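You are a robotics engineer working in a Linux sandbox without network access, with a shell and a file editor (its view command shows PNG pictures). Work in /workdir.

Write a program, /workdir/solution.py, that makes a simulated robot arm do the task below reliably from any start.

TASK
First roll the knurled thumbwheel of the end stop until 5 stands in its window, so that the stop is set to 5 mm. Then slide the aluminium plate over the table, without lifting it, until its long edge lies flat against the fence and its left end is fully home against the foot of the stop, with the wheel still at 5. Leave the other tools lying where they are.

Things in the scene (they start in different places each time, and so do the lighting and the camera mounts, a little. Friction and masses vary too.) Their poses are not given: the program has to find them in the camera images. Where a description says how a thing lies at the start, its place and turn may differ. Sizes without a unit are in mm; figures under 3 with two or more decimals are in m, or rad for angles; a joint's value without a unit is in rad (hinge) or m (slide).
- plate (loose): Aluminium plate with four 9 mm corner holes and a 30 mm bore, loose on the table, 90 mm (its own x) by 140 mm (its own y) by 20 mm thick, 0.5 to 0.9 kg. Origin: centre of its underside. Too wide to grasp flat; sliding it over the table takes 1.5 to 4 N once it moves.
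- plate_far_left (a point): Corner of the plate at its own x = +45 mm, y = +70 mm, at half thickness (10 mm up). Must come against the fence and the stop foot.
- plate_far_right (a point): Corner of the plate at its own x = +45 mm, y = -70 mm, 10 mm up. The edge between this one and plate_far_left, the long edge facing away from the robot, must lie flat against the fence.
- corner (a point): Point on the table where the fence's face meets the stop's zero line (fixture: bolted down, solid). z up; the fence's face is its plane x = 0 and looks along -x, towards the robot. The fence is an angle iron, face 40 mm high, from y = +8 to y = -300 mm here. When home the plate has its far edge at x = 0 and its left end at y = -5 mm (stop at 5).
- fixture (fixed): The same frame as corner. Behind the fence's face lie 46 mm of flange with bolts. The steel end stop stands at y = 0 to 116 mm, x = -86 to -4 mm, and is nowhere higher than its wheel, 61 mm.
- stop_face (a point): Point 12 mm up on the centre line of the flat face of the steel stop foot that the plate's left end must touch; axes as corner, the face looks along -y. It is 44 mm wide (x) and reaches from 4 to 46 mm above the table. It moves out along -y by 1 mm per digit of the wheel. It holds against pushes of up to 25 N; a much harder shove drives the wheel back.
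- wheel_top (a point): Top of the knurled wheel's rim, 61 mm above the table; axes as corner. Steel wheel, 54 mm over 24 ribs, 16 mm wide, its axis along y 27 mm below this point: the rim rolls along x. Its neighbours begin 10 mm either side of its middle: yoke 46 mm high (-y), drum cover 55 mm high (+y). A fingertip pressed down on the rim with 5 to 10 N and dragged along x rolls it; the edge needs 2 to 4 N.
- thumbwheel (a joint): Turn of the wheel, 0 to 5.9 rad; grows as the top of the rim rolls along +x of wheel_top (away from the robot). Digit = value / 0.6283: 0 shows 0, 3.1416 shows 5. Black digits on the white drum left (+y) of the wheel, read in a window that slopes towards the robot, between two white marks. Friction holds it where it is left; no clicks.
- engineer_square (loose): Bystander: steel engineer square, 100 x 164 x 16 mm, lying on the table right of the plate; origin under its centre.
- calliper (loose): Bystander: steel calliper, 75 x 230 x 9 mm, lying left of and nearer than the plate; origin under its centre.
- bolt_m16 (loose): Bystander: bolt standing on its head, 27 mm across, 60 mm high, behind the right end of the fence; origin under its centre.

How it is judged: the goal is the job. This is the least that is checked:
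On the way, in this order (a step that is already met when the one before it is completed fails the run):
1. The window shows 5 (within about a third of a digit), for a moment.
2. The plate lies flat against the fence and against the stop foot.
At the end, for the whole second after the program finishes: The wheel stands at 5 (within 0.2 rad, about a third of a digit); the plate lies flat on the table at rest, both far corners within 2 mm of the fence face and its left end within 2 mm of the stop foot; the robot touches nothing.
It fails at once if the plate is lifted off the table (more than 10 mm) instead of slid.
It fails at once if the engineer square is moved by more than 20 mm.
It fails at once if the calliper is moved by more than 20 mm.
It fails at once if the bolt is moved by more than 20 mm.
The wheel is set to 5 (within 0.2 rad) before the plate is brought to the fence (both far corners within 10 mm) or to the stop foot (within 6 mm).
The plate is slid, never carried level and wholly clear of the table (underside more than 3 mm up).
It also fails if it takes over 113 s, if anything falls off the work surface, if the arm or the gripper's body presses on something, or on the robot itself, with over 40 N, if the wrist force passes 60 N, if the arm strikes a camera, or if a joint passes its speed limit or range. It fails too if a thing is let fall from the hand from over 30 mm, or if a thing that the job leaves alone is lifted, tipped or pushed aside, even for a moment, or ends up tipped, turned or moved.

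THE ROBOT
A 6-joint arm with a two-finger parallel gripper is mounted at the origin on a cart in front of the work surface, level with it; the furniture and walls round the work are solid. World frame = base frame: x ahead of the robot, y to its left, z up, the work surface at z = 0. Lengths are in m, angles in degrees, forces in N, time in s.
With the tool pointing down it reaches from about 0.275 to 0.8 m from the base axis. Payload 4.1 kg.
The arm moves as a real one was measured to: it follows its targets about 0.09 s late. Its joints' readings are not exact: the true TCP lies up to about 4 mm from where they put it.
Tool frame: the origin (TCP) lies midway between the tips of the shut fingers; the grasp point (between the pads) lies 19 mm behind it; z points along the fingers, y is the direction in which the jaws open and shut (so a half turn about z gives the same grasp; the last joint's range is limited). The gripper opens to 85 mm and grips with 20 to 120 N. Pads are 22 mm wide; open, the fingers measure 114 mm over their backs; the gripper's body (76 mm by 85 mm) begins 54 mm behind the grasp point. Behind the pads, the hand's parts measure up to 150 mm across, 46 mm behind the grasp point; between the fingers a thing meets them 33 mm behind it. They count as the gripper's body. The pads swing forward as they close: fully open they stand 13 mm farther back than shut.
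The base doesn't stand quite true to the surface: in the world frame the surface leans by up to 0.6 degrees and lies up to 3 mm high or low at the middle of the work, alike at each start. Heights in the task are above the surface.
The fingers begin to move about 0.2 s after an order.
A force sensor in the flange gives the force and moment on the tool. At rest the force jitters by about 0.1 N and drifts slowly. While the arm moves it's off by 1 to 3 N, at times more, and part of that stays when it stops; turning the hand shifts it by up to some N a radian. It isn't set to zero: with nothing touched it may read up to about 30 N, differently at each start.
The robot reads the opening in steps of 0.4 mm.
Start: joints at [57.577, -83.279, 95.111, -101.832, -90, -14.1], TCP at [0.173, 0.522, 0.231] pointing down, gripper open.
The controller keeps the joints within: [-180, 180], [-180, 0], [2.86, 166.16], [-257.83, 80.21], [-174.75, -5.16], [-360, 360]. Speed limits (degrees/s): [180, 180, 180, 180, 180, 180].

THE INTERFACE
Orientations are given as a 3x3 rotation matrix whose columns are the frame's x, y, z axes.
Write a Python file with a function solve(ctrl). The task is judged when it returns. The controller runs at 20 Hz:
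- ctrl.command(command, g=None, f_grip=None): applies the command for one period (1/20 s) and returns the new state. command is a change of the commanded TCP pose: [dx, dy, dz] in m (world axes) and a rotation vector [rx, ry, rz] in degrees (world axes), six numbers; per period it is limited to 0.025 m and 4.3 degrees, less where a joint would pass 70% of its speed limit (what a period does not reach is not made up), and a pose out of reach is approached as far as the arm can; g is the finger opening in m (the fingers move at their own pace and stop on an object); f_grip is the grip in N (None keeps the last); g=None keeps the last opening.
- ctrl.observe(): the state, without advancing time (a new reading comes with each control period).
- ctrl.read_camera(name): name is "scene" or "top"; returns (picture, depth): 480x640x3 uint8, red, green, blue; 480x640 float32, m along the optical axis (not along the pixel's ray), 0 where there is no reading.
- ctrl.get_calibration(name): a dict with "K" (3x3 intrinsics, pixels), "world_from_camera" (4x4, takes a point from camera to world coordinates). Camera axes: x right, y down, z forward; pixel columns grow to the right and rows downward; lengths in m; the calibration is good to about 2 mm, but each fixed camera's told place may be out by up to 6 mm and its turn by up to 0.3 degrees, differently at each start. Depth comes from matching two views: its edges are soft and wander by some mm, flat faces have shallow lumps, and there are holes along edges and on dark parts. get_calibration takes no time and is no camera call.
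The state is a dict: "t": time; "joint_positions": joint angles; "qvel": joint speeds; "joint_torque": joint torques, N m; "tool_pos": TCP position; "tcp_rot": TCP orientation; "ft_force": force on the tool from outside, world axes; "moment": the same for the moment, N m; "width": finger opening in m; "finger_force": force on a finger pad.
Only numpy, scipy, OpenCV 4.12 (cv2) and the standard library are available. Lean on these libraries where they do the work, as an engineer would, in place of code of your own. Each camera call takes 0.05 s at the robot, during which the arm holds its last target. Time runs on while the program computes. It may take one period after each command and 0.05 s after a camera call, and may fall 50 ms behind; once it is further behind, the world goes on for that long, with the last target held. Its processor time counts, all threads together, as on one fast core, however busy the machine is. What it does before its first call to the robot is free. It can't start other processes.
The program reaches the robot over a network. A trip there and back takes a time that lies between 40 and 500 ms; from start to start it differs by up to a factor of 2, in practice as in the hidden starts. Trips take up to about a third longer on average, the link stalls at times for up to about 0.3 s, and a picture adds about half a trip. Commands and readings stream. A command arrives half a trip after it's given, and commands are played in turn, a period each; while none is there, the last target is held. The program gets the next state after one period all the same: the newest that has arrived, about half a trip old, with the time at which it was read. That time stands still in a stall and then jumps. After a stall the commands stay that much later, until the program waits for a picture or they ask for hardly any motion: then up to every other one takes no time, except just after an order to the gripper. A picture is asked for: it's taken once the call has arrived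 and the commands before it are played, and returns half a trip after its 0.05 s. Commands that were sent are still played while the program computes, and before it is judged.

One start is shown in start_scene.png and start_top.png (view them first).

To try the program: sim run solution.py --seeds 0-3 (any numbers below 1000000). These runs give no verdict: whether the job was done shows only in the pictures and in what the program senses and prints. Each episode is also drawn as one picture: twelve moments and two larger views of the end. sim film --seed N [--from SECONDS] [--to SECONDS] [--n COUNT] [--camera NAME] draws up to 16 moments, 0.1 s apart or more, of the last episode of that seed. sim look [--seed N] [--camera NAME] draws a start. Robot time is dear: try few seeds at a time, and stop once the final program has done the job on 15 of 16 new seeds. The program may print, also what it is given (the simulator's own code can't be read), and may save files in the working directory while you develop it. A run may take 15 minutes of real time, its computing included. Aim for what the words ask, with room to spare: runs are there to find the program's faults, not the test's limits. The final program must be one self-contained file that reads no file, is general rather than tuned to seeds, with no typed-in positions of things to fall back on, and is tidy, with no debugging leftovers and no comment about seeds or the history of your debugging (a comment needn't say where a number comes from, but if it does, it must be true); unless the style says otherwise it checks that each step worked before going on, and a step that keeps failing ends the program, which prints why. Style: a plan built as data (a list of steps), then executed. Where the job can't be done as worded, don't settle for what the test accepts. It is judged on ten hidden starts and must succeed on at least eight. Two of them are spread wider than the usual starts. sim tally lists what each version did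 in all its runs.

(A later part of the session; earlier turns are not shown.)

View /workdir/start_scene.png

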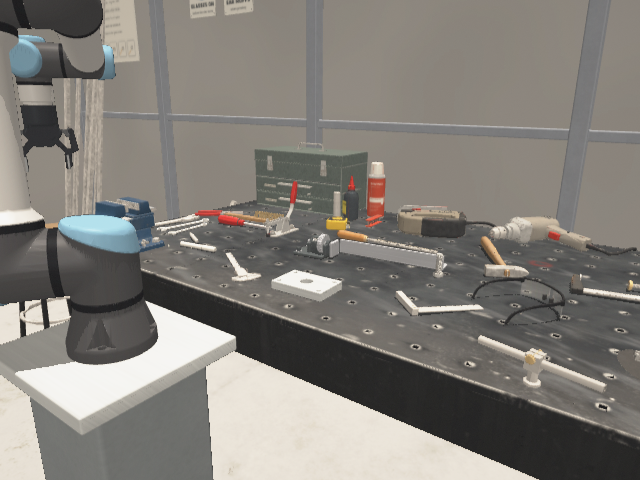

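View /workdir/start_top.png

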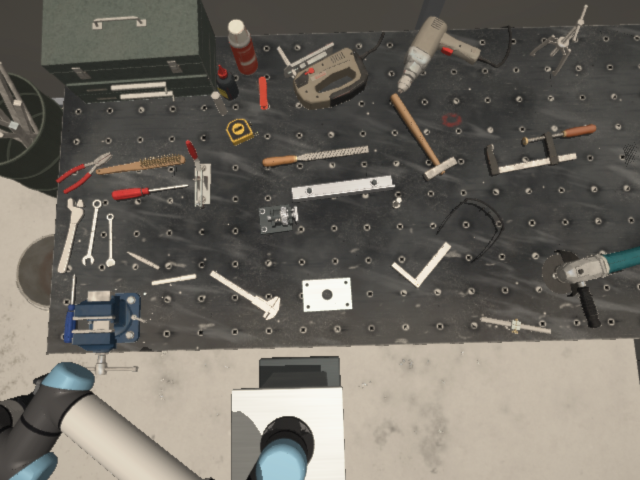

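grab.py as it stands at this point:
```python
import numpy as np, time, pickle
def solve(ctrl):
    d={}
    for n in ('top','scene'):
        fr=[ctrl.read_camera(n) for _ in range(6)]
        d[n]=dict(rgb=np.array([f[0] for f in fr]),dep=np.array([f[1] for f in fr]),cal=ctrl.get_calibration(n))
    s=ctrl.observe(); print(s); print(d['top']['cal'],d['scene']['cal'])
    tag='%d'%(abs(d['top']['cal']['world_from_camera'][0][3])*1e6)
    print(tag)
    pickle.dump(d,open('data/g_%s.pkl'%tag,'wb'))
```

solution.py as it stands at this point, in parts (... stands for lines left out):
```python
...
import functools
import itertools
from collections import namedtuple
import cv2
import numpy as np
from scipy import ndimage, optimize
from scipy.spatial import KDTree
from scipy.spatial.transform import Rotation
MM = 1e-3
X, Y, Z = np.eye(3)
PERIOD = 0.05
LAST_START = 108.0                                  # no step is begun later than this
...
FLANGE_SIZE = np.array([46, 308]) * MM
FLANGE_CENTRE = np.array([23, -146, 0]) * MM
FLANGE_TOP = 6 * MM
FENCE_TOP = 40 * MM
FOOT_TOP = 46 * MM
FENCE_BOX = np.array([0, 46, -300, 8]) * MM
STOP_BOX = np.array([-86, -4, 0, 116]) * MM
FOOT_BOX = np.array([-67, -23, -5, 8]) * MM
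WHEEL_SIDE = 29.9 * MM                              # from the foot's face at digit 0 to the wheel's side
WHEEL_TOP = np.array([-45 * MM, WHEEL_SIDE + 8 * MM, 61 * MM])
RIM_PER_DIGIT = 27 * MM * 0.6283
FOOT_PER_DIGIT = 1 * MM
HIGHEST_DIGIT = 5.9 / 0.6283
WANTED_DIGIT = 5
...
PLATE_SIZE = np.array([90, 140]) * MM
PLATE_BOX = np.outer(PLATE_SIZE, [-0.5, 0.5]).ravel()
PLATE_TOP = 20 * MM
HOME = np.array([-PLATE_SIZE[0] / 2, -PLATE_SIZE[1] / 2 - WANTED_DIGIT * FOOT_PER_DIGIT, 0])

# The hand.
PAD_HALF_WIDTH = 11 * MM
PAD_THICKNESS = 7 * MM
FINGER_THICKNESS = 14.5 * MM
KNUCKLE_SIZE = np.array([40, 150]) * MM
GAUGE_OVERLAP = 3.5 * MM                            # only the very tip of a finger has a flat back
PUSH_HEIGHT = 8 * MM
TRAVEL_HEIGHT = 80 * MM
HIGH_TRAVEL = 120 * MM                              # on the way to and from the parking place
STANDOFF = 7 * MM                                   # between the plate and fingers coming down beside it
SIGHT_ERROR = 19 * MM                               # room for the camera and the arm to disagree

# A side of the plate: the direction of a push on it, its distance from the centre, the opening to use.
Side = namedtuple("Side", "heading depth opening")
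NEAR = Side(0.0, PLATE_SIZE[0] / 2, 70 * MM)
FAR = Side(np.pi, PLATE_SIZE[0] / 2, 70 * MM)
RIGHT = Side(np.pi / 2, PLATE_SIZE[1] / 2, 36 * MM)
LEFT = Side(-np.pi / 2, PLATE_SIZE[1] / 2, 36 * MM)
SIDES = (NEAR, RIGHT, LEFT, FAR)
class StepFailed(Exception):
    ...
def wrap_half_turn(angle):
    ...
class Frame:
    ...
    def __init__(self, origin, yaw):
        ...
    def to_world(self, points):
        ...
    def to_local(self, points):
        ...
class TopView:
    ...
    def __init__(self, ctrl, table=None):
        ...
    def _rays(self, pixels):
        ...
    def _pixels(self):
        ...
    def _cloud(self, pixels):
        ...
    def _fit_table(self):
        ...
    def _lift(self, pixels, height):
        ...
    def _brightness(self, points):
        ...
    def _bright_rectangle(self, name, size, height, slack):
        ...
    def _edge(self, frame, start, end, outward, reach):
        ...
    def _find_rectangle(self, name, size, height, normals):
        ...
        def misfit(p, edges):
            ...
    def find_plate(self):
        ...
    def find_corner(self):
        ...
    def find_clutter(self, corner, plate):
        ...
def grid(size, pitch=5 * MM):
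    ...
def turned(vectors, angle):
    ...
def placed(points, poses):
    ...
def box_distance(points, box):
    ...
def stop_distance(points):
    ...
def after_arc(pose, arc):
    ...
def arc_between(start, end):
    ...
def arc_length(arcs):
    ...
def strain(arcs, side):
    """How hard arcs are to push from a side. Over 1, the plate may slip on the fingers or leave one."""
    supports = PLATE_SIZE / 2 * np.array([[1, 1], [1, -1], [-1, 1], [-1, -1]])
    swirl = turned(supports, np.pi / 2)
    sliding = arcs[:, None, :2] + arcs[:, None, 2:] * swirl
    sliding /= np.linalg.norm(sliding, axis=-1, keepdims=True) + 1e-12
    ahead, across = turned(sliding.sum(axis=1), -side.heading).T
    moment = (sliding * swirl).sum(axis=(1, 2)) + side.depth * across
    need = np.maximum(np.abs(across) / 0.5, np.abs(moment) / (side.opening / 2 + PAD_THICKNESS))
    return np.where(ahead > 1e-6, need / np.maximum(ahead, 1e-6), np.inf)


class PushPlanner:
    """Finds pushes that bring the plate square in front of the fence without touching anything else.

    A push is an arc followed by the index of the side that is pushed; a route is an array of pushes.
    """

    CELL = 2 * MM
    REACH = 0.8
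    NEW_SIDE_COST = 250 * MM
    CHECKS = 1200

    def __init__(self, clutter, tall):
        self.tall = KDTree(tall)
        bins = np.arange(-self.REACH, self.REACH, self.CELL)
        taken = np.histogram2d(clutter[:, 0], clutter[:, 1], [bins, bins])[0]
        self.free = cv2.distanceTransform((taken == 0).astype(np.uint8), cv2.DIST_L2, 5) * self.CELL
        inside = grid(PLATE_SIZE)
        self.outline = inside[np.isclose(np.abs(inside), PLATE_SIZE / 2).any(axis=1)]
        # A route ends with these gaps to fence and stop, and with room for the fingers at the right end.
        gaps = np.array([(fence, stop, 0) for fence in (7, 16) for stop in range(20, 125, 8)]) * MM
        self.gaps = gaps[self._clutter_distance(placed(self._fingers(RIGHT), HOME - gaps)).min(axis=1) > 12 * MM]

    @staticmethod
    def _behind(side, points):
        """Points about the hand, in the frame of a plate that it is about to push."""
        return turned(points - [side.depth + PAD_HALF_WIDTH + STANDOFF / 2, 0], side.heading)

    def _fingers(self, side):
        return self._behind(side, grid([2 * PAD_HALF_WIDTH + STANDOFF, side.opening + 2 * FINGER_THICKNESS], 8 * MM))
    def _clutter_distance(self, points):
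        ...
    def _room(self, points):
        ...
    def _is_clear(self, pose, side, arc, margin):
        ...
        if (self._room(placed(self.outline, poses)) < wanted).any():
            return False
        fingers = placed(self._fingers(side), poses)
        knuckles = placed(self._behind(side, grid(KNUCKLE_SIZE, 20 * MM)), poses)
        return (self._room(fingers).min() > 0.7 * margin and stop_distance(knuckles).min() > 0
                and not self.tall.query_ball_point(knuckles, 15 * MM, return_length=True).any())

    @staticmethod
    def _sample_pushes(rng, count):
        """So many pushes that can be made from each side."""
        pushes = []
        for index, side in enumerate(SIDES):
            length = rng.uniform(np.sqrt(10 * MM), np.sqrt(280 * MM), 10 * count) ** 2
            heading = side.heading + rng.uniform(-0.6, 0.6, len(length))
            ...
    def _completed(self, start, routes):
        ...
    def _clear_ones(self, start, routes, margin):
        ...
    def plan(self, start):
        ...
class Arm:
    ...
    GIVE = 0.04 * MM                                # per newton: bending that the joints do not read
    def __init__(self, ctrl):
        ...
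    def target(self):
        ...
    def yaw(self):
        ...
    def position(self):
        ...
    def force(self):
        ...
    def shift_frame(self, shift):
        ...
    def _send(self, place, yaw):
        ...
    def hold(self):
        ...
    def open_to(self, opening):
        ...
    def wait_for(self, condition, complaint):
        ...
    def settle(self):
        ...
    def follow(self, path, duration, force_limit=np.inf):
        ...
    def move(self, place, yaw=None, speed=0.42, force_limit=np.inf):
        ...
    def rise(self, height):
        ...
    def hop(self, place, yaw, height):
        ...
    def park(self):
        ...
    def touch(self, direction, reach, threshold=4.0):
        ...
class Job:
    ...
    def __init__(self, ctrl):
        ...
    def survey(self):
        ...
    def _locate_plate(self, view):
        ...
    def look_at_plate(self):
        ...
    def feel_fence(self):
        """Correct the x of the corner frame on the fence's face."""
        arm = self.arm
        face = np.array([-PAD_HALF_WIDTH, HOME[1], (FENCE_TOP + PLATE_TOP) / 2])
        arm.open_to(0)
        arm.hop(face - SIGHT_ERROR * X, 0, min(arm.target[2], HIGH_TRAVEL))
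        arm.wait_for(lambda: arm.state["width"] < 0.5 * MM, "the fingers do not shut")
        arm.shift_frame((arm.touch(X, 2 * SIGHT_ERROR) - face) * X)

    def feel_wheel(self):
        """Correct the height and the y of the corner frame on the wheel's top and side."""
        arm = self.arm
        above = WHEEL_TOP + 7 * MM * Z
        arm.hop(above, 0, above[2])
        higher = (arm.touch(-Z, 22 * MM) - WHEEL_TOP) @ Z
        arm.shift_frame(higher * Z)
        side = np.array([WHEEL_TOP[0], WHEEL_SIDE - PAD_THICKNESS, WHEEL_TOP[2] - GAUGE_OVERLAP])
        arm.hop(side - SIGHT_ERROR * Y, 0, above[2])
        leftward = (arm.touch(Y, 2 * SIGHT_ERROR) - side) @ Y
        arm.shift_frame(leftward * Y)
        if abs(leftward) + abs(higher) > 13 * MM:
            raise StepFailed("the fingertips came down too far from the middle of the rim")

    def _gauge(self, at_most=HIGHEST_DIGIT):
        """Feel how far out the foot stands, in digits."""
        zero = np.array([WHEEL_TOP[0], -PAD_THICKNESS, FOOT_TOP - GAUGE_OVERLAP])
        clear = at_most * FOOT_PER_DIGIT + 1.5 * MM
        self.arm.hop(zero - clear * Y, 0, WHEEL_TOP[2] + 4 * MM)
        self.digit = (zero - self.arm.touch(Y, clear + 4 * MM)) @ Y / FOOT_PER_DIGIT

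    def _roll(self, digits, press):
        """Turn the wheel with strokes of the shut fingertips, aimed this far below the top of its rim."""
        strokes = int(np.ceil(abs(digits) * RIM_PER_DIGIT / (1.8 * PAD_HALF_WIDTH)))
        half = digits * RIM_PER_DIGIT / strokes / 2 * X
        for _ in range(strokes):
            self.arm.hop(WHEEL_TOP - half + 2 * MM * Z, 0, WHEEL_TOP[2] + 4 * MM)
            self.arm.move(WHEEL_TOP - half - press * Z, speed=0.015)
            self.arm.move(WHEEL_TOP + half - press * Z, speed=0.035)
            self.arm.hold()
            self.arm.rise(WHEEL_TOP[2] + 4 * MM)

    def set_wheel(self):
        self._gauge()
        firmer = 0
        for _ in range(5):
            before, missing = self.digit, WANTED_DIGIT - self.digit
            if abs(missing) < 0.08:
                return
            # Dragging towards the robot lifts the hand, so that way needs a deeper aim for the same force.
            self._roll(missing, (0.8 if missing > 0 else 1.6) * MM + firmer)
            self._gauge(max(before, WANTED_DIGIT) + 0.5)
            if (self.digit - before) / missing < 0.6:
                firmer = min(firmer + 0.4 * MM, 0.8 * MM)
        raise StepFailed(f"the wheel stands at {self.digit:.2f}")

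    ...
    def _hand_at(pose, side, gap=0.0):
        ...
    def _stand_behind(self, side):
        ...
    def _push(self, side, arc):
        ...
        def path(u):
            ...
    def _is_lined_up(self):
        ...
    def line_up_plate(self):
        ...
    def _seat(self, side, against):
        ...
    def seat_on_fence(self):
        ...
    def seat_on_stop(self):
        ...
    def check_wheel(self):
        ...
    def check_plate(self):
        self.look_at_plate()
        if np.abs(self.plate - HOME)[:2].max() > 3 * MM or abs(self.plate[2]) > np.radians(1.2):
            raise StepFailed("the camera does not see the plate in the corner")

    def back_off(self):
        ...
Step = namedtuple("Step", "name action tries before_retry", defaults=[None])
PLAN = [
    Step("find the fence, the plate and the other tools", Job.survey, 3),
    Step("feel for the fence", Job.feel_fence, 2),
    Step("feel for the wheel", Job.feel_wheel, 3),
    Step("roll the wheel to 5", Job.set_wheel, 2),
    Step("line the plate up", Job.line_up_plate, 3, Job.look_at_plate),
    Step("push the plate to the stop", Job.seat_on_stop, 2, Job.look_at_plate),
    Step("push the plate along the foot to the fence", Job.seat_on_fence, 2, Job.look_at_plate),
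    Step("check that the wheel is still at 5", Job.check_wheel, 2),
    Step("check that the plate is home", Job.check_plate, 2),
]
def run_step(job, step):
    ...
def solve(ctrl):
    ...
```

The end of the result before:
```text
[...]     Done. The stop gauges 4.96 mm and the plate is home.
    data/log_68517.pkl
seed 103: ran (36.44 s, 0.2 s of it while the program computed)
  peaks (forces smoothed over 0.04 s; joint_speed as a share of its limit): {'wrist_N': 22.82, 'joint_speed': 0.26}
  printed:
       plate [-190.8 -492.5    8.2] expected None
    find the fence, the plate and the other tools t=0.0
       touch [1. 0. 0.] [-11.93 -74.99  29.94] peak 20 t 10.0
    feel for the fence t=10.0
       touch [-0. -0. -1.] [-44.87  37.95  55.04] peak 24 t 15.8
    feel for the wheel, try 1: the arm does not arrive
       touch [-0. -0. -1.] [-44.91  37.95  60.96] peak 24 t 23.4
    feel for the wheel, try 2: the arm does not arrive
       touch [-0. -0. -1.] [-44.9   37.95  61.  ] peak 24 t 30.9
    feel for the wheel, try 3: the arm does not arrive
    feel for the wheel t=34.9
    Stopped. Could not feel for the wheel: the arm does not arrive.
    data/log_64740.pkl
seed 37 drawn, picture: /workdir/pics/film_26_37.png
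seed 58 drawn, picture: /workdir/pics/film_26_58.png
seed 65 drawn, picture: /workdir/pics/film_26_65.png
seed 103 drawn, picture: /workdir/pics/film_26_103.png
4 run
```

```bash
cd /workdir; sed -i 's/range(6)/range(1)/; s/; print(s); print.*//' grab.py; sim run grab.py --seeds 103 | tail -3; cat > v2.py <<'E'
from solution import *
import pickle,glob
class C:
    def __init__(s,d): s.d=d
    def read_camera(s,n): return s.d[n]['rgb'][0],s.d[n]['dep'][0]
    def get_calibration(s,n): return s.d[n]['cal']
ims=[]
for fn in sorted(glob.glob('data/g_*')):
    d=pickle.load(open(fn,'rb'));v=TopView(C(d));f=v.find_corner()
    L=lambda a,b,n:np.median(f.to_local(v._edge(f,np.array(a)*MM,np.array(b)*MM,n,8*MM)),0)[1]/MM
    print(fn,v.table,L((-60,34,59),(-30,34,59),-Y),L((-55,48,59),(-30,48,59),Y))
E
python3 v2.py; python3 plot.py data/log_64740.pkl s2; sim film --seed 103 --from 15.5 --to 18.5 --n 2
```

View /workdir/pics/a.png

```text
  printed:
    362546
1 run
data/g_362544.pkl [-0.00295169  0.00484107  0.00612464] 29.499999999999986 45.12500000000001
data/g_362546.pkl [-0.00305255  0.00735872 -0.0052848 ] 30.49999999999998 45.75000000000001
data/g_376130.pkl [-0.00558618  0.00641624  0.00111924] 29.750000000000007 45.62500000000004
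data/g_376376.pkl [-0.00546948  0.0029168  -0.00230969] 30.249999999999996 46.500000000000014
data/g_377769.pkl [-0.00650631 -0.00152102 -0.00089427] 30.999999999999993 48.12500000000001
picture: /workdir/pics/part_1_103.png
```

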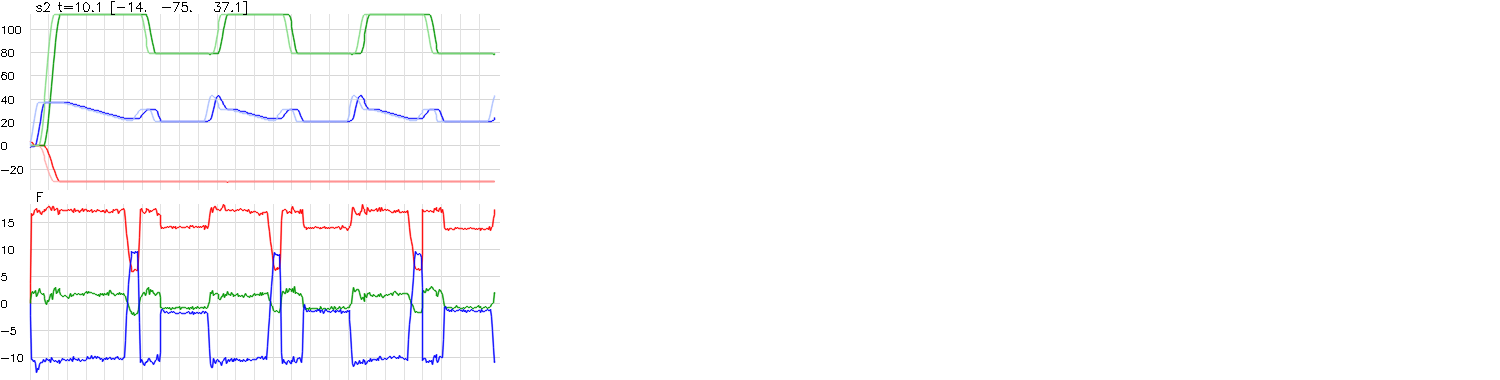

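```bash
cd /workdir; python3 - <<'E'
s=open('solution.py').read()
def R(a,b):
    global s
    assert s.count(a)==1,a
    s=s.replace(a,b)
def B(a,b,new):
    global s
    i=s.index(a);j=s.index(b,i);s=s[:i]+new+s[j:]
R("SIGHT_ERROR = 19","SIGHT_ERROR = 21")
R("HOME[1], (FENCE_TOP + PLATE_TOP) / 2])","HOME[1], FEEL_HEIGHT])")
R("PUSH_HEIGHT = 8","FEEL_HEIGHT = (PLATE_TOP + FENCE_TOP) / 2\nPUSH_HEIGHT = 8")
B("    def feel_wheel","        zero = np.array",'''    def feel_foot(self):
        """Correct the y of the corner frame on the foot, well enough to land on the narrow rim."""
        arm = self.arm
        self.digit = HIGHEST_DIGIT / 2              # a first guess, put right by feel_wheel
        face = np.array([WHEEL_TOP[0], -self.digit * FOOT_PER_DIGIT - FINGER_THICKNESS, FEEL_HEIGHT])
        arm.hop(face - SIGHT_ERROR * Y, 0, arm.target[2])
        arm.shift_frame((arm.touch(Y, 2.3 * SIGHT_ERROR) - face) * Y)

    def feel_wheel(self):
        """Correct the height and the y of the corner frame on the wheel's top and side."""
        arm = self.arm
        above = WHEEL_TOP + 7 * MM * Z
        arm.hop(above, 0, above[2])
        arm.shift_frame((arm.touch(-Z, 16 * MM) - WHEEL_TOP) * Z)
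        side = np.array([WHEEL_TOP[0], WHEEL_SIDE - PAD_THICKNESS, WHEEL_TOP[2] - GAUGE_OVERLAP])
        arm.hop(side - 8 * MM * Y, 0, WHEEL_TOP[2] + 4 * MM)
        leftward = (arm.touch(Y, 18 * MM) - side) @ Y
        arm.shift_frame(leftward * Y)
        self.digit += leftward / FOOT_PER_DIGIT

    def _gauge(self, at_most):
        """Feel how far out the foot stands, in digits."""
''')
R("        self._gauge()\n","        self._gauge(self.digit + 1.5)\n")
R("arm.touch(Y, clear + 4 * MM)","arm.touch(Y, clear + 5 * MM)")
R("max() > 3 * MM or","max() > 3.5 * MM or")
s=s.replace("WHEEL_TOP[2] + 4 * MM","OVER_WHEEL")
R("TRAVEL_HEIGHT = 80","OVER_WHEEL = WHEEL_TOP[2] + 4 * MM\nTRAVEL_HEIGHT = 80")
B("        firmer = 0\n","    @staticmethod\n    def _hand_at",'''        firmer, rolls = 0, 0
        while abs(self.digit - WANTED_DIGIT) > 0.08:
            if rolls == 4:
                raise StepFailed(f"the wheel stands at {self.digit:.2f}")
            before, missing = self.digit, WANTED_DIGIT - self.digit
            # Dragging towards the robot lifts the hand, so that way needs a deeper aim for the same force.
            self._roll(missing, (0.8 if missing > 0 else 1.6) * MM + firmer)
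            rolls += 1
            self._gauge(max(before, WANTED_DIGIT) + 0.5)
            if (self.digit - before) / missing < 0.6:
                firmer = min(firmer + 0.4 * MM, 0.8 * MM)

''')
open('solution.py','w').write(s)
E
cat solution.py dbg.py dbg2.py > d.py; sim run d.py --seeds 103
# same program, but the wheel is first wound up to 8 so that the backward roll is exercised
cat solution.py dbg.py dbg2.py - > d2.py <<'E'
def wind(j):
    j._roll(8-j.digit,.8*MM); j._gauge(9); j.back_off()
PLAN[4:4]=[Step('wind',wind,1),Step('foot2',Job.feel_foot,1),Step('wheel2',Job.feel_wheel,1)]
del PLAN[8:]
E
sim run d2.py --seeds 101
```

```bash
cd /workdir; sed -n '1,66p;360,720p' solution.py
```

```text
seed 103: stopped at 17.30 s: the force at the wrist passed 60 N (17.3 s, 0.2 s of it while the program computed)
  peaks (forces smoothed over 0.04 s; joint_speed as a share of its limit): {'wrist_N': 60.54, 'joint_speed': 0.26}
  printed:
       plate [-190.8 -492.5    8.2] expected None
    find the fence, the plate and the other tools t=0.0
       touch [1. 0. 0.] [-12.02 -74.98  29.94] peak 21 t 10.6
    feel for the fence t=10.6
       touch [-0. -0. -1.] [-44.93  37.94  54.91] peak 23 t 16.3
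seed 103 drawn, picture: /workdir/pics/film_28_103.png
1 run
seed 101: stopped at 18.09 s: the program stopped with an error, or used up its computing time (18.09 s, 0.15 s of it while the program computed)
  peaks (forces smoothed over 0.04 s; joint_speed as a share of its limit): {'wrist_N': 19.94, 'joint_speed': 0.28}
  printed:
    Traceback (most recent call last):
      File "/workdir/d2.py", line 741, in solve
        _s(Spy(ctrl)); f=JOB[0].arm.frame; n='data/log_%d.pkl'%(f.origin[0]*1e5); print(n); pickle.dump((LOG,f.origin,f.yaw),open(n,'wb'))
        ~~^^^^^^^^^^^
      File "/workdir/d2.py", line 706, in solve
        reason = run_step(job, step)
      File "/workdir/d2.py", line 736, in run_step
        TAG[0]='s%d'%PLAN.index(step); n=len(LOG); r=_rs(job,step); F=np.array([l[4] for l in LOG[n:]])
                                                     ~~~^^^^^^^^^^
      File "/workdir/d2.py", line 694, in run_step
        step.action(job)
        ~~~~~~~~~~~^^^^^
      File "/workdir/d2.py", line 551, in feel_wheel
        self.digit += leftward / FOOT_PER_DIGIT
    TypeError: unsupported operand type(s) for +: 'NoneType' and 'float'
       plate [-159.6  -34.4   22. ] expected None
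    find the fence, the plate and the other tools t=0.0
       touch [1. 0. 0.] [-13.11 -75.01  29.94] peak 20 t 10.5
    feel for the fence t=10.5
       touch [-0. -0. -1.] [-44.77  37.89  60.47] peak 15 t 14.8
       touch [0. 1. 0.] [-45.    21.52  57.51] peak 12 t 18.0
seed 101 drawn, picture: /workdir/pics/film_29_101.png
1 run
```

```text
"""Set the end stop to 5 mm with its thumbwheel, then slide the plate home against fence and stop.

The window is only a few pixels wide in either camera, so the setting is gauged by touch: the foot
moves 1 mm per digit, and its distance from the side of the wheel tells which digit is showing.
The plate is pushed by its edges with two fingertips, along arcs on which it stays against both.

Places are in the corner frame of the fixture unless they are called world. Angles are in radians.
"""
import functools
import itertools
from collections import namedtuple

import cv2
import numpy as np
from scipy import ndimage, optimize
from scipy.spatial import KDTree
from scipy.spatial.transform import Rotation

MM = 1e-3
X, Y, Z = np.eye(3)
PERIOD = 0.05
LAST_START = 108.0                                  # no step is begun later than this

# The fixture. Boxes are (x from, x to, y from, y to).
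FLANGE_SIZE = np.array([46, 308]) * MM
FLANGE_CENTRE = np.array([23, -146, 0]) * MM
FLANGE_TOP = 6 * MM
FENCE_TOP = 40 * MM
FOOT_TOP = 46 * MM
FENCE_BOX = np.array([0, 46, -300, 8]) * MM
STOP_BOX = np.array([-86, -4, 0, 116]) * MM
FOOT_BOX = np.array([-67, -23, -5, 8]) * MM
WHEEL_SIDE = 29.9 * MM                              # from the foot's face at digit 0 to the wheel's side
WHEEL_TOP = np.array([-45 * MM, WHEEL_SIDE + 8 * MM, 61 * MM])
RIM_PER_DIGIT = 27 * MM * 0.6283
FOOT_PER_DIGIT = 1 * MM
HIGHEST_DIGIT = 5.9 / 0.6283
WANTED_DIGIT = 5

# The plate.
PLATE_SIZE = np.array([90, 140]) * MM
PLATE_BOX = np.outer(PLATE_SIZE, [-0.5, 0.5]).ravel()
PLATE_TOP = 20 * MM
HOME = np.array([-PLATE_SIZE[0] / 2, -PLATE_SIZE[1] / 2 - WANTED_DIGIT * FOOT_PER_DIGIT, 0])

# The hand.
PAD_HALF_WIDTH = 11 * MM
PAD_THICKNESS = 7 * MM
FINGER_THICKNESS = 14.5 * MM
KNUCKLE_SIZE = np.array([40, 150]) * MM
GAUGE_OVERLAP = 3.5 * MM                            # only the very tip of a finger has a flat back
FEEL_HEIGHT = (PLATE_TOP + FENCE_TOP) / 2
PUSH_HEIGHT = 8 * MM
OVER_WHEEL = WHEEL_TOP[2] + 4 * MM
TRAVEL_HEIGHT = 80 * MM
HIGH_TRAVEL = 120 * MM                              # on the way to and from the parking place
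STANDOFF = 7 * MM                                   # between the plate and fingers coming down beside it
SIGHT_ERROR = 21 * MM                               # room for the camera and the arm to disagree

# A side of the plate: the direction of a push on it, its distance from the centre, the opening to use.
Side = namedtuple("Side", "heading depth opening")
NEAR = Side(0.0, PLATE_SIZE[0] / 2, 70 * MM)
FAR = Side(np.pi, PLATE_SIZE[0] / 2, 70 * MM)
RIGHT = Side(np.pi / 2, PLATE_SIZE[1] / 2, 36 * MM)
LEFT = Side(-np.pi / 2, PLATE_SIZE[1] / 2, 36 * MM)
SIDES = (NEAR, RIGHT, LEFT, FAR)
                    break
            else:
                yield route
            if len(verdicts) > self.CHECKS:
                return

    def plan(self, start):
        """A list of (side, arc). Clear routes are lengthened push by push until one can be finished."""
        rng = np.random.default_rng(0)
        pushes = self._sample_pushes(rng, 300)
        for margin, most in ((14 * MM, 1), (9 * MM, 3)):
            routes = pushes[:, None]
            while True:
                for route in self._clear_ones(start, self._completed(start, routes), margin):
                    return [(SIDES[int(push[3])], push[:3]) for push in route]
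                stems = [] if routes.shape[1] == most else list(self._clear_ones(start, routes, margin))
                if not stems:
                    break
                routes = np.concatenate([rng.choice(stems, 8000), rng.choice(pushes, 8000)[:, None]], axis=1)
        raise StepFailed("there is no way to push the plate that keeps clear of the other things")


# ---------------------------------------------------------------- moving

class Arm:
    """The downward-pointing hand, moved in a frame. Its yaw is the heading of the pads' width."""

    GIVE = 0.04 * MM                                # per newton: bending that the joints do not read

    def __init__(self, ctrl):
        self.ctrl = ctrl
        self.state = ctrl.observe()
        self.frame = Frame(np.zeros(3), 0)
        self.world_start = np.array(self.state["tool_pos"])
        self.world_target = self.world_start
        self.world_yaw = np.arctan2(self.state["tcp_rot"][1][0], self.state["tcp_rot"][0][0])

    @property
    def target(self):
        return self.frame.to_local(self.world_target)

    @property
    def yaw(self):
        return self.world_yaw - self.frame.yaw

    @property
    def position(self):
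        return self.frame.to_local(self.state["tool_pos"])

    @property
    def force(self):
        return np.asarray(self.state["ft_force"]) @ self.frame.axes

    def shift_frame(self, shift):
        self.frame = Frame(self.frame.to_world(shift), self.frame.yaw)

    def _send(self, place, yaw):
        place, yaw = self.frame.to_world(place), yaw + self.frame.yaw
        self.state = self.ctrl.command(np.r_[place - self.world_target, 0, 0, np.degrees(yaw - self.world_yaw)])
        self.world_target, self.world_yaw = place, yaw

    def hold(self):
        self.state = self.ctrl.command(np.zeros(6))

    def open_to(self, opening):
        self.state = self.ctrl.command(np.zeros(6), g=opening, f_grip=120)

    def wait_for(self, condition, complaint):
        for _ in range(int(2.5 / PERIOD)):
            if condition():
                return
            self.hold()
        raise StepFailed(complaint)

    def settle(self):
        self.wait_for(lambda: np.linalg.norm(self.position - self.target) < 0.15 * MM, "the arm does not arrive")

    def follow(self, path, duration, force_limit=np.inf):
        """Ease along path(0..1), which gives a place and a yaw."""
        rest = self.force
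        for u in np.linspace(0, 1, 2 + int(duration / PERIOD))[1:]:
            self._send(*path(u * u * (3 - 2 * u)))
            if np.linalg.norm(self.force - rest) > force_limit:
                raise StepFailed("the hand met more resistance than it should")

    def move(self, place, yaw=None, speed=0.42, force_limit=np.inf):
        start, start_yaw = self.target, self.yaw
        turn = 0 if yaw is None else wrap_half_turn(yaw - start_yaw)
        if abs(self.world_yaw + turn) > np.pi and abs(turn) > 0.1:
            turn -= np.sign(self.world_yaw) * np.pi
        distance = np.linalg.norm(place - start)
        duration = max(1.5 * distance / speed, np.sqrt(6 * distance), 1.5 * abs(turn) / np.radians(70))
        self.follow(lambda u: (start + u * (place - start), start_yaw + u * turn), duration, force_limit)

    def rise(self, height):
        self.move(np.r_[self.target[:2], max(height, self.target[2])])

    def hop(self, place, yaw, height):
        """Go up to a height, across, and down to a place."""
        self.rise(height)
        self.move(np.r_[place[:2], height], yaw)
        self.move(place)

    def park(self):
        """Go back to where the hand started, out of the top camera's view of the work."""
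        self.rise(HIGH_TRAVEL)
        self.move(self.frame.to_local(self.world_start))

    def touch(self, direction, reach, threshold=4.0):
        """Creep on until something resists, back off, and give the place at which the TCP met it.

        The target never leads the newest reading by much, which bounds the force however late that is.
        """
        lead = np.linalg.norm(direction * [1.3, 2.0, 1.6]) * MM
        self.settle()
        rest = []
        for _ in range(3):
            self.hold()
            rest.append(self.force)
        rest, start, contacts = np.mean(rest, axis=0), self.target, {}
        for _ in range(int((3 + reach / MM) / PERIOD)):
            load = (rest - self.force) @ direction
            if load > threshold:
                contacts[self.state["t"]] = self.position - direction * load * self.GIVE
                self.hold()
            elif (self.target - start) @ direction < reach:
                advance = np.clip(lead - (self.target - self.position) @ direction, 0, lead / 5)
                self._send(self.target + direction * advance, self.yaw)
            else:
                break
            if len(contacts) >= 7:
                contact = np.median(list(contacts.values()), axis=0)
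                self.move(self.target + direction * ((contact - self.target) @ direction - 3 * MM))
                return contact
        self.move(self.target - direction * 3 * MM)
        raise StepFailed("the fingers met nothing where they should have")


# ---------------------------------------------------------------- the job

class Job:
    """The steps, and what they have found out so far."""

    def __init__(self, ctrl):
        self.ctrl = ctrl
        self.arm = Arm(ctrl)
        self.table = self.seen_corner = self.plate = self.planner = self.digit = None

    def survey(self):
        view = TopView(self.ctrl)
        self.table, self.seen_corner = view.table, view.find_corner()
        self.arm.frame = self.seen_corner
        self.planner = PushPlanner(*view.find_clutter(self.seen_corner, self._locate_plate(view)))

    def _locate_plate(self, view):
        plate = view.find_plate()
        self.plate = np.r_[self.seen_corner.to_local(plate.origin)[:2],
                           wrap_half_turn(plate.yaw - self.seen_corner.yaw)]
        return plate

    def look_at_plate(self):
        self.arm.park()
        self._locate_plate(TopView(self.ctrl, self.table))

    def feel_fence(self):
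        """Correct the x of the corner frame on the fence's face."""
        arm = self.arm
        face = np.array([-PAD_HALF_WIDTH, HOME[1], FEEL_HEIGHT])
        arm.open_to(0)
        arm.hop(face - SIGHT_ERROR * X, 0, min(arm.target[2], HIGH_TRAVEL))
        arm.wait_for(lambda: arm.state["width"] < 0.5 * MM, "the fingers do not shut")
        arm.shift_frame((arm.touch(X, 2 * SIGHT_ERROR) - face) * X)

    def feel_foot(self):
        """Correct the y of the corner frame on the foot, well enough to land on the narrow rim."""
        arm = self.arm
        self.digit = HIGHEST_DIGIT / 2              # a first guess, put right by feel_wheel
        face = np.array([WHEEL_TOP[0], -self.digit * FOOT_PER_DIGIT - FINGER_THICKNESS, FEEL_HEIGHT])
        arm.hop(face - SIGHT_ERROR * Y, 0, arm.target[2])
        arm.shift_frame((arm.touch(Y, 2.3 * SIGHT_ERROR) - face) * Y)

    def feel_wheel(self):
        """Correct the height and the y of the corner frame on the wheel's top and side."""
        arm = self.arm
        above = WHEEL_TOP + 7 * MM * Z
        arm.hop(above, 0, above[2])
        arm.shift_frame((arm.touch(-Z, 16 * MM) - WHEEL_TOP) * Z)
        side = np.array([WHEEL_TOP[0], WHEEL_SIDE - PAD_THICKNESS, WHEEL_TOP[2] - GAUGE_OVERLAP])
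        arm.hop(side - 8 * MM * Y, 0, OVER_WHEEL)
        leftward = (arm.touch(Y, 18 * MM) - side) @ Y
        arm.shift_frame(leftward * Y)
        self.digit += leftward / FOOT_PER_DIGIT

    def _gauge(self, at_most):
        """Feel how far out the foot stands, in digits."""
        zero = np.array([WHEEL_TOP[0], -PAD_THICKNESS, FOOT_TOP - GAUGE_OVERLAP])
        clear = at_most * FOOT_PER_DIGIT + 1.5 * MM
        self.arm.hop(zero - clear * Y, 0, OVER_WHEEL)
        self.digit = (zero - self.arm.touch(Y, clear + 5 * MM)) @ Y / FOOT_PER_DIGIT

    def _roll(self, digits, press):
        """Turn the wheel with strokes of the shut fingertips, aimed this far below the top of its rim."""
        strokes = int(np.ceil(abs(digits) * RIM_PER_DIGIT / (1.8 * PAD_HALF_WIDTH)))
        half = digits * RIM_PER_DIGIT / strokes / 2 * X
        for _ in range(strokes):
            self.arm.hop(WHEEL_TOP - half + 2 * MM * Z, 0, OVER_WHEEL)
            self.arm.move(WHEEL_TOP - half - press * Z, speed=0.015)
            self.arm.move(WHEEL_TOP + half - press * Z, speed=0.035)
            self.arm.hold()
            self.arm.rise(OVER_WHEEL)

    def set_wheel(self):
        self._gauge(self.digit + 1.5)
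        firmer, rolls = 0, 0
        while abs(self.digit - WANTED_DIGIT) > 0.08:
            if rolls == 4:
                raise StepFailed(f"the wheel stands at {self.digit:.2f}")
            before, missing = self.digit, WANTED_DIGIT - self.digit
            # Dragging towards the robot lifts the hand, so that way needs a deeper aim for the same force.
            self._roll(missing, (0.8 if missing > 0 else 1.6) * MM + firmer)
            rolls += 1
            self._gauge(max(before, WANTED_DIGIT) + 0.5)
            if (self.digit - before) / missing < 0.6:
                firmer = min(firmer + 0.4 * MM, 0.8 * MM)

    @staticmethod
    def _hand_at(pose, side, gap=0.0):
        """Place and yaw of the hand with both fingers this far from a side of the plate."""
        heading = pose[2] + side.heading
        swung_back = 13 * MM * (side.opening / (85 * MM)) ** 2.5
        place = pose[:2] - turned(X, heading) * (side.depth + PAD_HALF_WIDTH + gap)
        return np.r_[place, PUSH_HEIGHT - swung_back], heading

    def _stand_behind(self, side):
        arm = self.arm
        place, heading = self._hand_at(self.plate, side, STANDOFF)
        arm.rise(TRAVEL_HEIGHT)
        arm.open_to(side.opening)
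        arm.hop(place + PLATE_TOP * Z, heading, min(arm.target[2], HIGH_TRAVEL))
        arm.wait_for(lambda: abs(arm.state["width"] - side.opening) < 3 * MM, "the fingers do not open")
        arm.move(place, speed=0.05)
        arm.settle()

    def _push(self, side, arc):
        start = self.plate
        place, heading = self._hand_at(start, side)
        self.arm.move(place, speed=0.03, force_limit=20)
        half_turns = self.arm.yaw - heading

        def path(u):
            place, heading = self._hand_at(after_arc(start, u * arc), side)
            return place, heading + half_turns

        self.arm.follow(path, 0.3 + arc_length(arc) / 0.055, force_limit=20)
        self.plate = after_arc(start, arc)

    def _is_lined_up(self):
        fence_gap, stop_gap, yaw = HOME - self.plate
        return fence_gap < 22 * MM and 8 * MM < stop_gap < 140 * MM and abs(yaw) < np.radians(3)

    def line_up_plate(self):
        """Push the plate to lie square, a little short of the fence and of the stop."""
        if self._is_lined_up():
            return
        for side, pushes in itertools.groupby(self.planner.plan(self.plate), key=lambda push: push[0]):
            self._stand_behind(side)
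            for _, arc in pushes:
                self._push(side, arc)
            self.arm.move(self._hand_at(self.plate, side, STANDOFF)[0])
        self.look_at_plate()
        if not self._is_lined_up():
            raise StepFailed("the plate did not follow the fingers")

    def _seat(self, side, against):
        """Push a side along an axis of the fixture until the plate is stopped, and check where that is."""
        direction = np.r_[turned(X, side.heading), 0]
        self._stand_behind(side)
        seated = self.plate * [1, 1, 0] + direction * ((HOME - self.plate) @ direction)
        self._push(side, arc_between(self.plate, seated - 2.5 * MM * direction))
        self.arm.move(self.arm.target - 1.2 * MM * direction)       # unload the fingers, to zero the force
        gap = (self._hand_at(seated, side)[0] - self.arm.touch(direction, 10 * MM, threshold=8.0)) @ direction
        self.plate = seated - gap * direction
        if abs(gap) > 1.2 * MM:
            raise StepFailed(f"the plate stopped {gap / MM:.1f} mm from the {against}")

    def seat_on_fence(self):
        self._seat(NEAR, "fence")

    def seat_on_stop(self):
        self._seat(RIGHT, "stop")

    def check_wheel(self):
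        self.arm.rise(OVER_WHEEL)
        self.arm.open_to(0)
        self.arm.wait_for(lambda: self.arm.state["width"] < 20 * MM, "the fingers do not shut")
        self._gauge(WANTED_DIGIT + 0.5)
        if abs(self.digit - WANTED_DIGIT) > 0.25:
            raise StepFailed(f"the wheel has moved to {self.digit:.2f}")

    def check_plate(self):
        self.look_at_plate()
        if np.abs(self.plate - HOME)[:2].max() > 3.5 * MM or abs(self.plate[2]) > np.radians(1.2):
            raise StepFailed("the camera does not see the plate in the corner")

    def back_off(self):
        """Take the load off the fingers and lift them clear."""
        self.arm.move(self.arm.position)
        self.arm.rise(TRAVEL_HEIGHT)


Step = namedtuple("Step", "name action tries before_retry", defaults=[None])
PLAN = [
    Step("find the fence, the plate and the other tools", Job.survey, 3),
    Step("feel for the fence", Job.feel_fence, 2),
    Step("feel for the wheel", Job.feel_wheel, 3),
    Step("roll the wheel to 5", Job.set_wheel, 2),
    Step("line the plate up", Job.line_up_plate, 3, Job.look_at_plate),
    Step("push the plate to the stop", Job.seat_on_stop, 2, Job.look_at_plate),
    Step("push the plate along the foot to the fence", Job.seat_on_fence, 2, Job.look_at_plate),
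    Step("check that the wheel is still at 5", Job.check_wheel, 2),
    Step("check that the plate is home", Job.check_plate, 2),
]


def run_step(job, step):
    """Try a step; gives None if it worked, or else the reason why not."""
    reason = None
    for attempt in range(step.tries):
        if job.arm.state["t"] > LAST_START:
            job.back_off()
            return "time has run out"
        try:
            if attempt and step.before_retry:
                step.before_retry(job)
            step.action(job)
            return None
        except StepFailed as failure:
            reason = str(failure)
            print(f"{step.name}, try {attempt + 1}: {reason}")
            job.back_off()
    return reason


def solve(ctrl):
    job = Job(ctrl)
    for step in PLAN:
        reason = run_step(job, step)
        if reason:
            print(f"Stopped. Could not {step.name}: {reason}.")
            return
    print(f"Done. The stop gauges {job.digit:.2f} mm and the plate is home.")
```

```bash
cd /workdir; sed -i 's/^    Step("feel for the wheel", Job.feel_wheel, 3),/    Step("feel for the foot of the stop", Job.feel_foot, 2),\n    Step("feel for the wheel", Job.feel_wheel, 2),/; s/LAST_START = 108.0/LAST_START = 106.0/' solution.py; grep -A12 '^PLAN' solution.py
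cat solution.py dbg.py dbg2.py > d.py; sim run d.py --seeds 103
cat d.py - > d2.py <<'E'
def wind(j):
    j._roll(8-j.digit,.8*MM); j._gauge(9); j.back_off()
PLAN[4:4]=[Step('wind',wind,1),Step('foot2',Job.feel_foot,1),Step('wheel2',Job.feel_wheel,1)]
del PLAN[8:]
E
sim run d2.py --seeds 101
```

```text
PLAN = [
    Step("find the fence, the plate and the other tools", Job.survey, 3),
    Step("feel for the fence", Job.feel_fence, 2),
    Step("feel for the foot of the stop", Job.feel_foot, 2),
    Step("feel for the wheel", Job.feel_wheel, 2),
    Step("roll the wheel to 5", Job.set_wheel, 2),
    Step("line the plate up", Job.line_up_plate, 3, Job.look_at_plate),
    Step("push the plate to the stop", Job.seat_on_stop, 2, Job.look_at_plate),
    Step("push the plate along the foot to the fence", Job.seat_on_fence, 2, Job.look_at_plate),
    Step("check that the wheel is still at 5", Job.check_wheel, 2),
    Step("check that the plate is home", Job.check_plate, 2),
]

seed 103: ran (85.84 s, 0.2 s of it while the program computed)
  peaks (forces smoothed over 0.04 s; joint_speed as a share of its limit): {'wrist_N': 20.56, 'joint_speed': 0.58}
  printed:
       plate [-190.8 -492.5    8.2] expected None
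    find the fence, the plate and the other tools t=0.0
       touch [1. 0. 0.] [-12.02 -74.98  29.94] peak 21 t 10.6
    feel for the fence t=10.6
       touch [0. 1. 0.] [-44.97 -28.72  29.98] peak 16 t 14.7
    feel for the foot of the stop t=14.7
       touch [-0. -0. -1.] [-44.89  37.93  60.82] peak 12 t 19.0
       touch [0. 1. 0.] [-44.97  18.26  57.45] peak 14 t 21.7
    feel for the wheel t=21.7
       touch [0. 1. 0.] [-44.97  -7.46  42.46] peak 13 t 24.7
       digit 0.46
       touch [0. 1. 0.] [-44.98 -11.92  42.45] peak 14 t 35.8
       digit 4.92
    roll the wheel to 5 t=35.8
       route [(1, [43.8, 252.8, 25.7], 0.34), (0, [202.5, 10.4, -33.8], 0.11)]
       plate [ -52.9 -176.1    0.6] expected [ -52. -175.    0.]
    line the plate up t=58.8
       touch [0. 1. 0.] [ -52.94 -156.38    6.5 ] peak 12 t 68.8
       seated [-52.9 -75.4   0. ]
    push the plate to the stop t=68.8
       touch [1. 0. 0.] [-101.68  -75.26   -0.2 ] peak 16 t 76.6
       seated [-45.7 -75.4   0. ]
    push the plate along the foot to the fence t=76.6
       touch [0. 1. 0.] [-44.96 -11.91  42.45] peak 13 t 81.2
       digit 4.91
    check that the wheel is still at 5 t=81.2
       plate [-46.4 -75.9   0.3] expected [-45.7 -75.4   0. ]
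    check that the plate is home t=84.0
    Done. The stop gauges 4.91 mm and the plate is home.
    data/log_64591.pkl
seed 103 drawn, picture: /workdir/pics/film_30_103.png
1 run
seed 101: ran (72.05 s, 0.24 s of it while the program computed)
  peaks (forces smoothed over 0.04 s; joint_speed as a share of its limit): {'wrist_N': 19.13, 'joint_speed': 0.28}
  printed:
       plate [-159.6  -34.4   22. ] expected None
    find the fence, the plate and the other tools t=0.0
       touch [1. 0. 0.] [-13.11 -75.    29.94] peak 18 t 10.6
    feel for the fence t=10.6
       touch [0. 1. 0.] [-45.01 -17.1   30.03] peak 13 t 16.6
    feel for the foot of the stop t=16.6
       touch [-0. -0. -1.] [-44.78  37.88  60.43] peak 16 t 20.8
       touch [0. 1. 0.] [-45.    19.42  57.5 ] peak 13 t 23.6
    feel for the wheel t=23.6
       touch [0. 1. 0.] [-45.02 -15.38  42.49] peak 13 t 38.3
       digit 8.38
    wind t=39.0
       touch [0. 1. 0.] [-45.02 -22.53  30.04] peak 14 t 44.4
    foot2 t=44.4
       touch [-0. -0. -1.] [-44.56  37.88  61.07] peak 16 t 48.5
       touch [0. 1. 0.] [-45.    26.27  57.51] peak 12 t 52.5
    wheel2 t=52.5
       touch [0. 1. 0.] [-45.01 -15.46  42.5 ] peak 12 t 55.5
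       digit 8.46
       touch [0. 1. 0.] [-45.02 -12.14  42.5 ] peak 12 t 65.7
       digit 5.14
       touch [0. 1. 0.] [-45.02 -12.04  42.5 ] peak 12 t 70.5
       digit 5.04
    roll the wheel to 5 t=70.5
    Done. The stop gauges 5.04 mm and the plate is home.
    data/log_65163.pkl
seed 101 drawn, picture: /workdir/pics/film_31_101.png
1 run
```

```bash
cd /workdir; python3 - <<'E'
s=open('solution.py').read()
s=s.replace("half = digits * RIM_PER_DIGIT / strokes / 2 * X","half = (digits * RIM_PER_DIGIT / strokes + np.sign(digits) * STROKE_LOSS) / 2 * X")
s=s.replace("FEEL_HEIGHT = ","STROKE_LOSS = 0.25 * MM                             # part of a stroke that does not turn the wheel\nFEEL_HEIGHT = ",1)
s=s.replace('''    print(f"Done. The stop gauges {job.digit:.2f} mm and the plate is home.")''','''    off_home = np.linalg.norm((job.plate - HOME)[:2]) / MM
    print(f"Done. The stop gauges {job.digit:.2f} mm; the camera puts the plate {off_home:.1f} mm from home.")''')
open('solution.py','w').write(s)
E
sim run solution.py --seeds 5000-5007 | grep -v drawn
```

```text
seed 5000: ran (76.13 s, 0.17 s of it while the program computed)
  peaks (forces smoothed over 0.04 s; joint_speed as a share of its limit): {'wrist_N': 21.91, 'joint_speed': 0.59}
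  printed:
    Done. The stop gauges 4.97 mm; the camera puts the plate 0.5 mm from home.
seed 5001: ran (75.75 s, 0.2 s of it while the program computed)
  peaks (forces smoothed over 0.04 s; joint_speed as a share of its limit): {'wrist_N': 20.65, 'joint_speed': 0.35}
  printed:
    Done. The stop gauges 5.02 mm; the camera puts the plate 1.4 mm from home.
seed 5002: ran (73.63 s, 0.17 s of it while the program computed)
  peaks (forces smoothed over 0.04 s; joint_speed as a share of its limit): {'wrist_N': 19.38, 'joint_speed': 0.36}
  printed:
    Done. The stop gauges 5.02 mm; the camera puts the plate 1.6 mm from home.
seed 5003: ran (69.41 s, 0.17 s of it while the program computed)
  peaks (forces smoothed over 0.04 s; joint_speed as a share of its limit): {'wrist_N': 19.21, 'joint_speed': 0.36}
  printed:
    Done. The stop gauges 4.98 mm; the camera puts the plate 1.2 mm from home.
seed 5004: ran (75.07 s, 0.16 s of it while the program computed)
  peaks (forces smoothed over 0.04 s; joint_speed as a share of its limit): {'wrist_N': 19.09, 'joint_speed': 0.4}
  printed:
    Done. The stop gauges 5.00 mm; the camera puts the plate 1.9 mm from home.
seed 5005: ran (77.16 s, 0.16 s of it while the program computed)
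  peaks (forces smoothed over 0.04 s; joint_speed as a share of its limit): {'wrist_N': 19.47, 'joint_speed': 0.4}
  printed:
    Done. The stop gauges 5.01 mm; the camera puts the plate 1.2 mm from home.
seed 5006: ran (74.03 s, 0.16 s of it while the program computed)
  peaks (forces smoothed over 0.04 s; joint_speed as a share of its limit): {'wrist_N': 19.85, 'joint_speed': 0.56}
  printed:
    Done. The stop gauges 5.04 mm; the camera puts the plate 0.7 mm from home.
seed 5007: ran (75.94 s, 0.17 s of it while the program computed)
  peaks (forces smoothed over 0.04 s; joint_speed as a share of its limit): {'wrist_N': 19.94, 'joint_speed': 0.4}
  printed:
    Done. The stop gauges 5.04 mm; the camera puts the plate 0.4 mm from home.
8 run
```

```bash
cd /workdir; sim run solution.py --seeds 5008-5015 | grep -v drawn; for s in $(seq 5000 5015); do sim film --seed $s --n 2 --camera top; done > films.txt; python3 - <<'E'
import cv2,numpy as np
out=[]
for l in open('films.txt'):
    im=cv2.imread(l.split()[-1]); h,w=im.shape[:2]; W=h*4//3; a,b=im[:,:W],im[:,W:2*W]
    d=np.abs(a.astype(int)-b).max(2)>35; o=b.copy(); o[d]=(o[d]*.5+[0,0,127]).astype(np.uint8)
    out.append(cv2.resize(cv2.resize(o,(640,480))[110:360,150:525],None,fx=1,fy=1))
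print(im.shape);cv2.imwrite('pics/a.png',np.vstack([np.hstack(out[i:i+4]) for i in range(0,16,4)]))
E
sim tally
```

View /workdir/pics/a.png

```text
seed 5008: ran (84.24 s, 0.23 s of it while the program computed)
  peaks (forces smoothed over 0.04 s; joint_speed as a share of its limit): {'wrist_N': 20.88, 'joint_speed': 0.41}
  printed:
    Done. The stop gauges 5.02 mm; the camera puts the plate 1.0 mm from home.
seed 5009: ran (74.7 s, 0.17 s of it while the program computed)
  peaks (forces smoothed over 0.04 s; joint_speed as a share of its limit): {'wrist_N': 20.57, 'joint_speed': 0.35}
  printed:
    Done. The stop gauges 4.99 mm; the camera puts the plate 1.3 mm from home.
seed 5010: ran (69.83 s, 0.17 s of it while the program computed)
  peaks (forces smoothed over 0.04 s; joint_speed as a share of its limit): {'wrist_N': 21.51, 'joint_speed': 0.36}
  printed:
    Done. The stop gauges 4.99 mm; the camera puts the plate 1.6 mm from home.
seed 5011: ran (73.61 s, 0.19 s of it while the program computed)
  peaks (forces smoothed over 0.04 s; joint_speed as a share of its limit): {'wrist_N': 20.31, 'joint_speed': 0.35}
  printed:
    Done. The stop gauges 4.95 mm; the camera puts the plate 1.7 mm from home.
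seed 5012: ran (81.86 s, 0.17 s of it while the program computed)
  peaks (forces smoothed over 0.04 s; joint_speed as a share of its limit): {'wrist_N': 20.22, 'joint_speed': 0.36}
  printed:
    Done. The stop gauges 5.02 mm; the camera puts the plate 0.9 mm from home.
seed 5013: ran (89.33 s, 0.11 s of it while the program computed)
  peaks (forces smoothed over 0.04 s; joint_speed as a share of its limit): {'wrist_N': 20.63, 'joint_speed': 0.56}
  printed:
    Done. The stop gauges 5.00 mm; the camera puts the plate 1.5 mm from home.
seed 5014: ran (70.13 s, 0.23 s of it while the program computed)
  peaks (forces smoothed over 0.04 s; joint_speed as a share of its limit): {'wrist_N': 22.65, 'joint_speed': 0.41}
  printed:
    Done. The stop gauges 4.96 mm; the camera puts the plate 0.9 mm from home.
seed 5015: ran (68.24 s, 0.16 s of it while the program computed)
  peaks (forces smoothed over 0.04 s; joint_speed as a share of its limit): {'wrist_N': 19.92, 'joint_speed': 0.35}
  printed:
    Done. The stop gauges 5.00 mm; the camera puts the plate 1.4 mm from home.
8 run
(450, 1200, 3)
versions 1-4: 7 runs
version 5, e4.py: 2 runs, on seeds 0,3; peak wrist force 22 N, highest fall 0 mm, largest shift of a thing to be left alone 0 mm
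version 6, d.py: 2 runs, on seeds 0-1; peak wrist force 21 N, highest fall 0 mm, largest shift of a thing to be left alone 0 mm
version 7, d.py: 4 runs, on seeds 1,6,9,11; peak wrist force 24 N, highest fall 0 mm, largest shift of a thing to be left alone 0 mm
version 8, d.py: 3 runs, on seeds 11,14,23; peak wrist force 23 N, highest fall 0 mm, largest shift of a thing to be left alone 0 mm
version 9, d.py: 4 runs, on seeds 37,58,65,103; peak wrist force 0 N, highest fall 0 mm, largest shift of a thing to be left alone 0 mm
version 10, d.py: 4 runs, on seeds 37,58,65,103; peak wrist force 23 N, highest fall 0 mm, largest shift of a thing to be left alone 0 mm
version 11, grab.py: 1 runs, on seeds 103; peak wrist force 0 N, highest fall 0 mm, largest shift of a thing to be left alone 0 mm
version 12, d.py: 1 runs, on seeds 103; peak wrist force 60 N, highest fall 0 mm, largest shift of a thing to be left alone 0 mm
version 13, d2.py: 1 runs, on seeds 101; peak wrist force 20 N, highest fall 0 mm, largest shift of a thing to be left alone 0 mm
version 14, d.py: 1 runs, on seeds 103; peak wrist force 21 N, highest fall 0 mm, largest shift of a thing to be left alone 0 mm
version 15, d2.py: 1 runs, on seeds 101; peak wrist force 19 N, highest fall 0 mm, largest shift of a thing to be left alone 0 mm
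version 16, solution.py as it stands: 16 runs, on seeds 5000-5015; peak wrist force 23 N, highest fall 0 mm, largest shift of a thing to be left alone 0 mm
```

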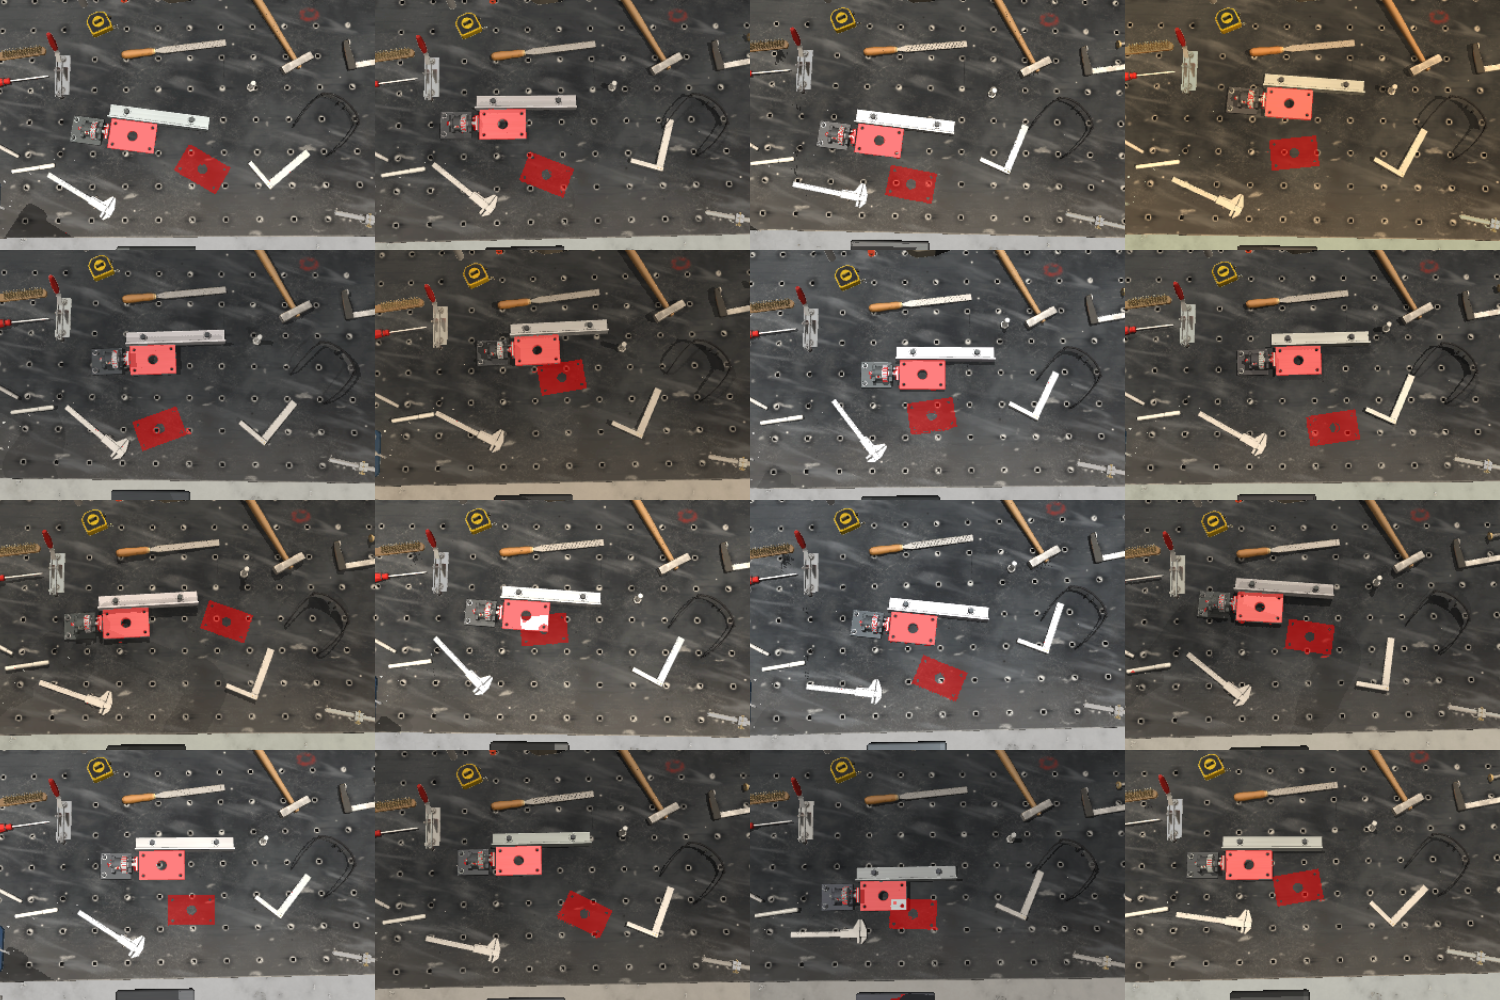

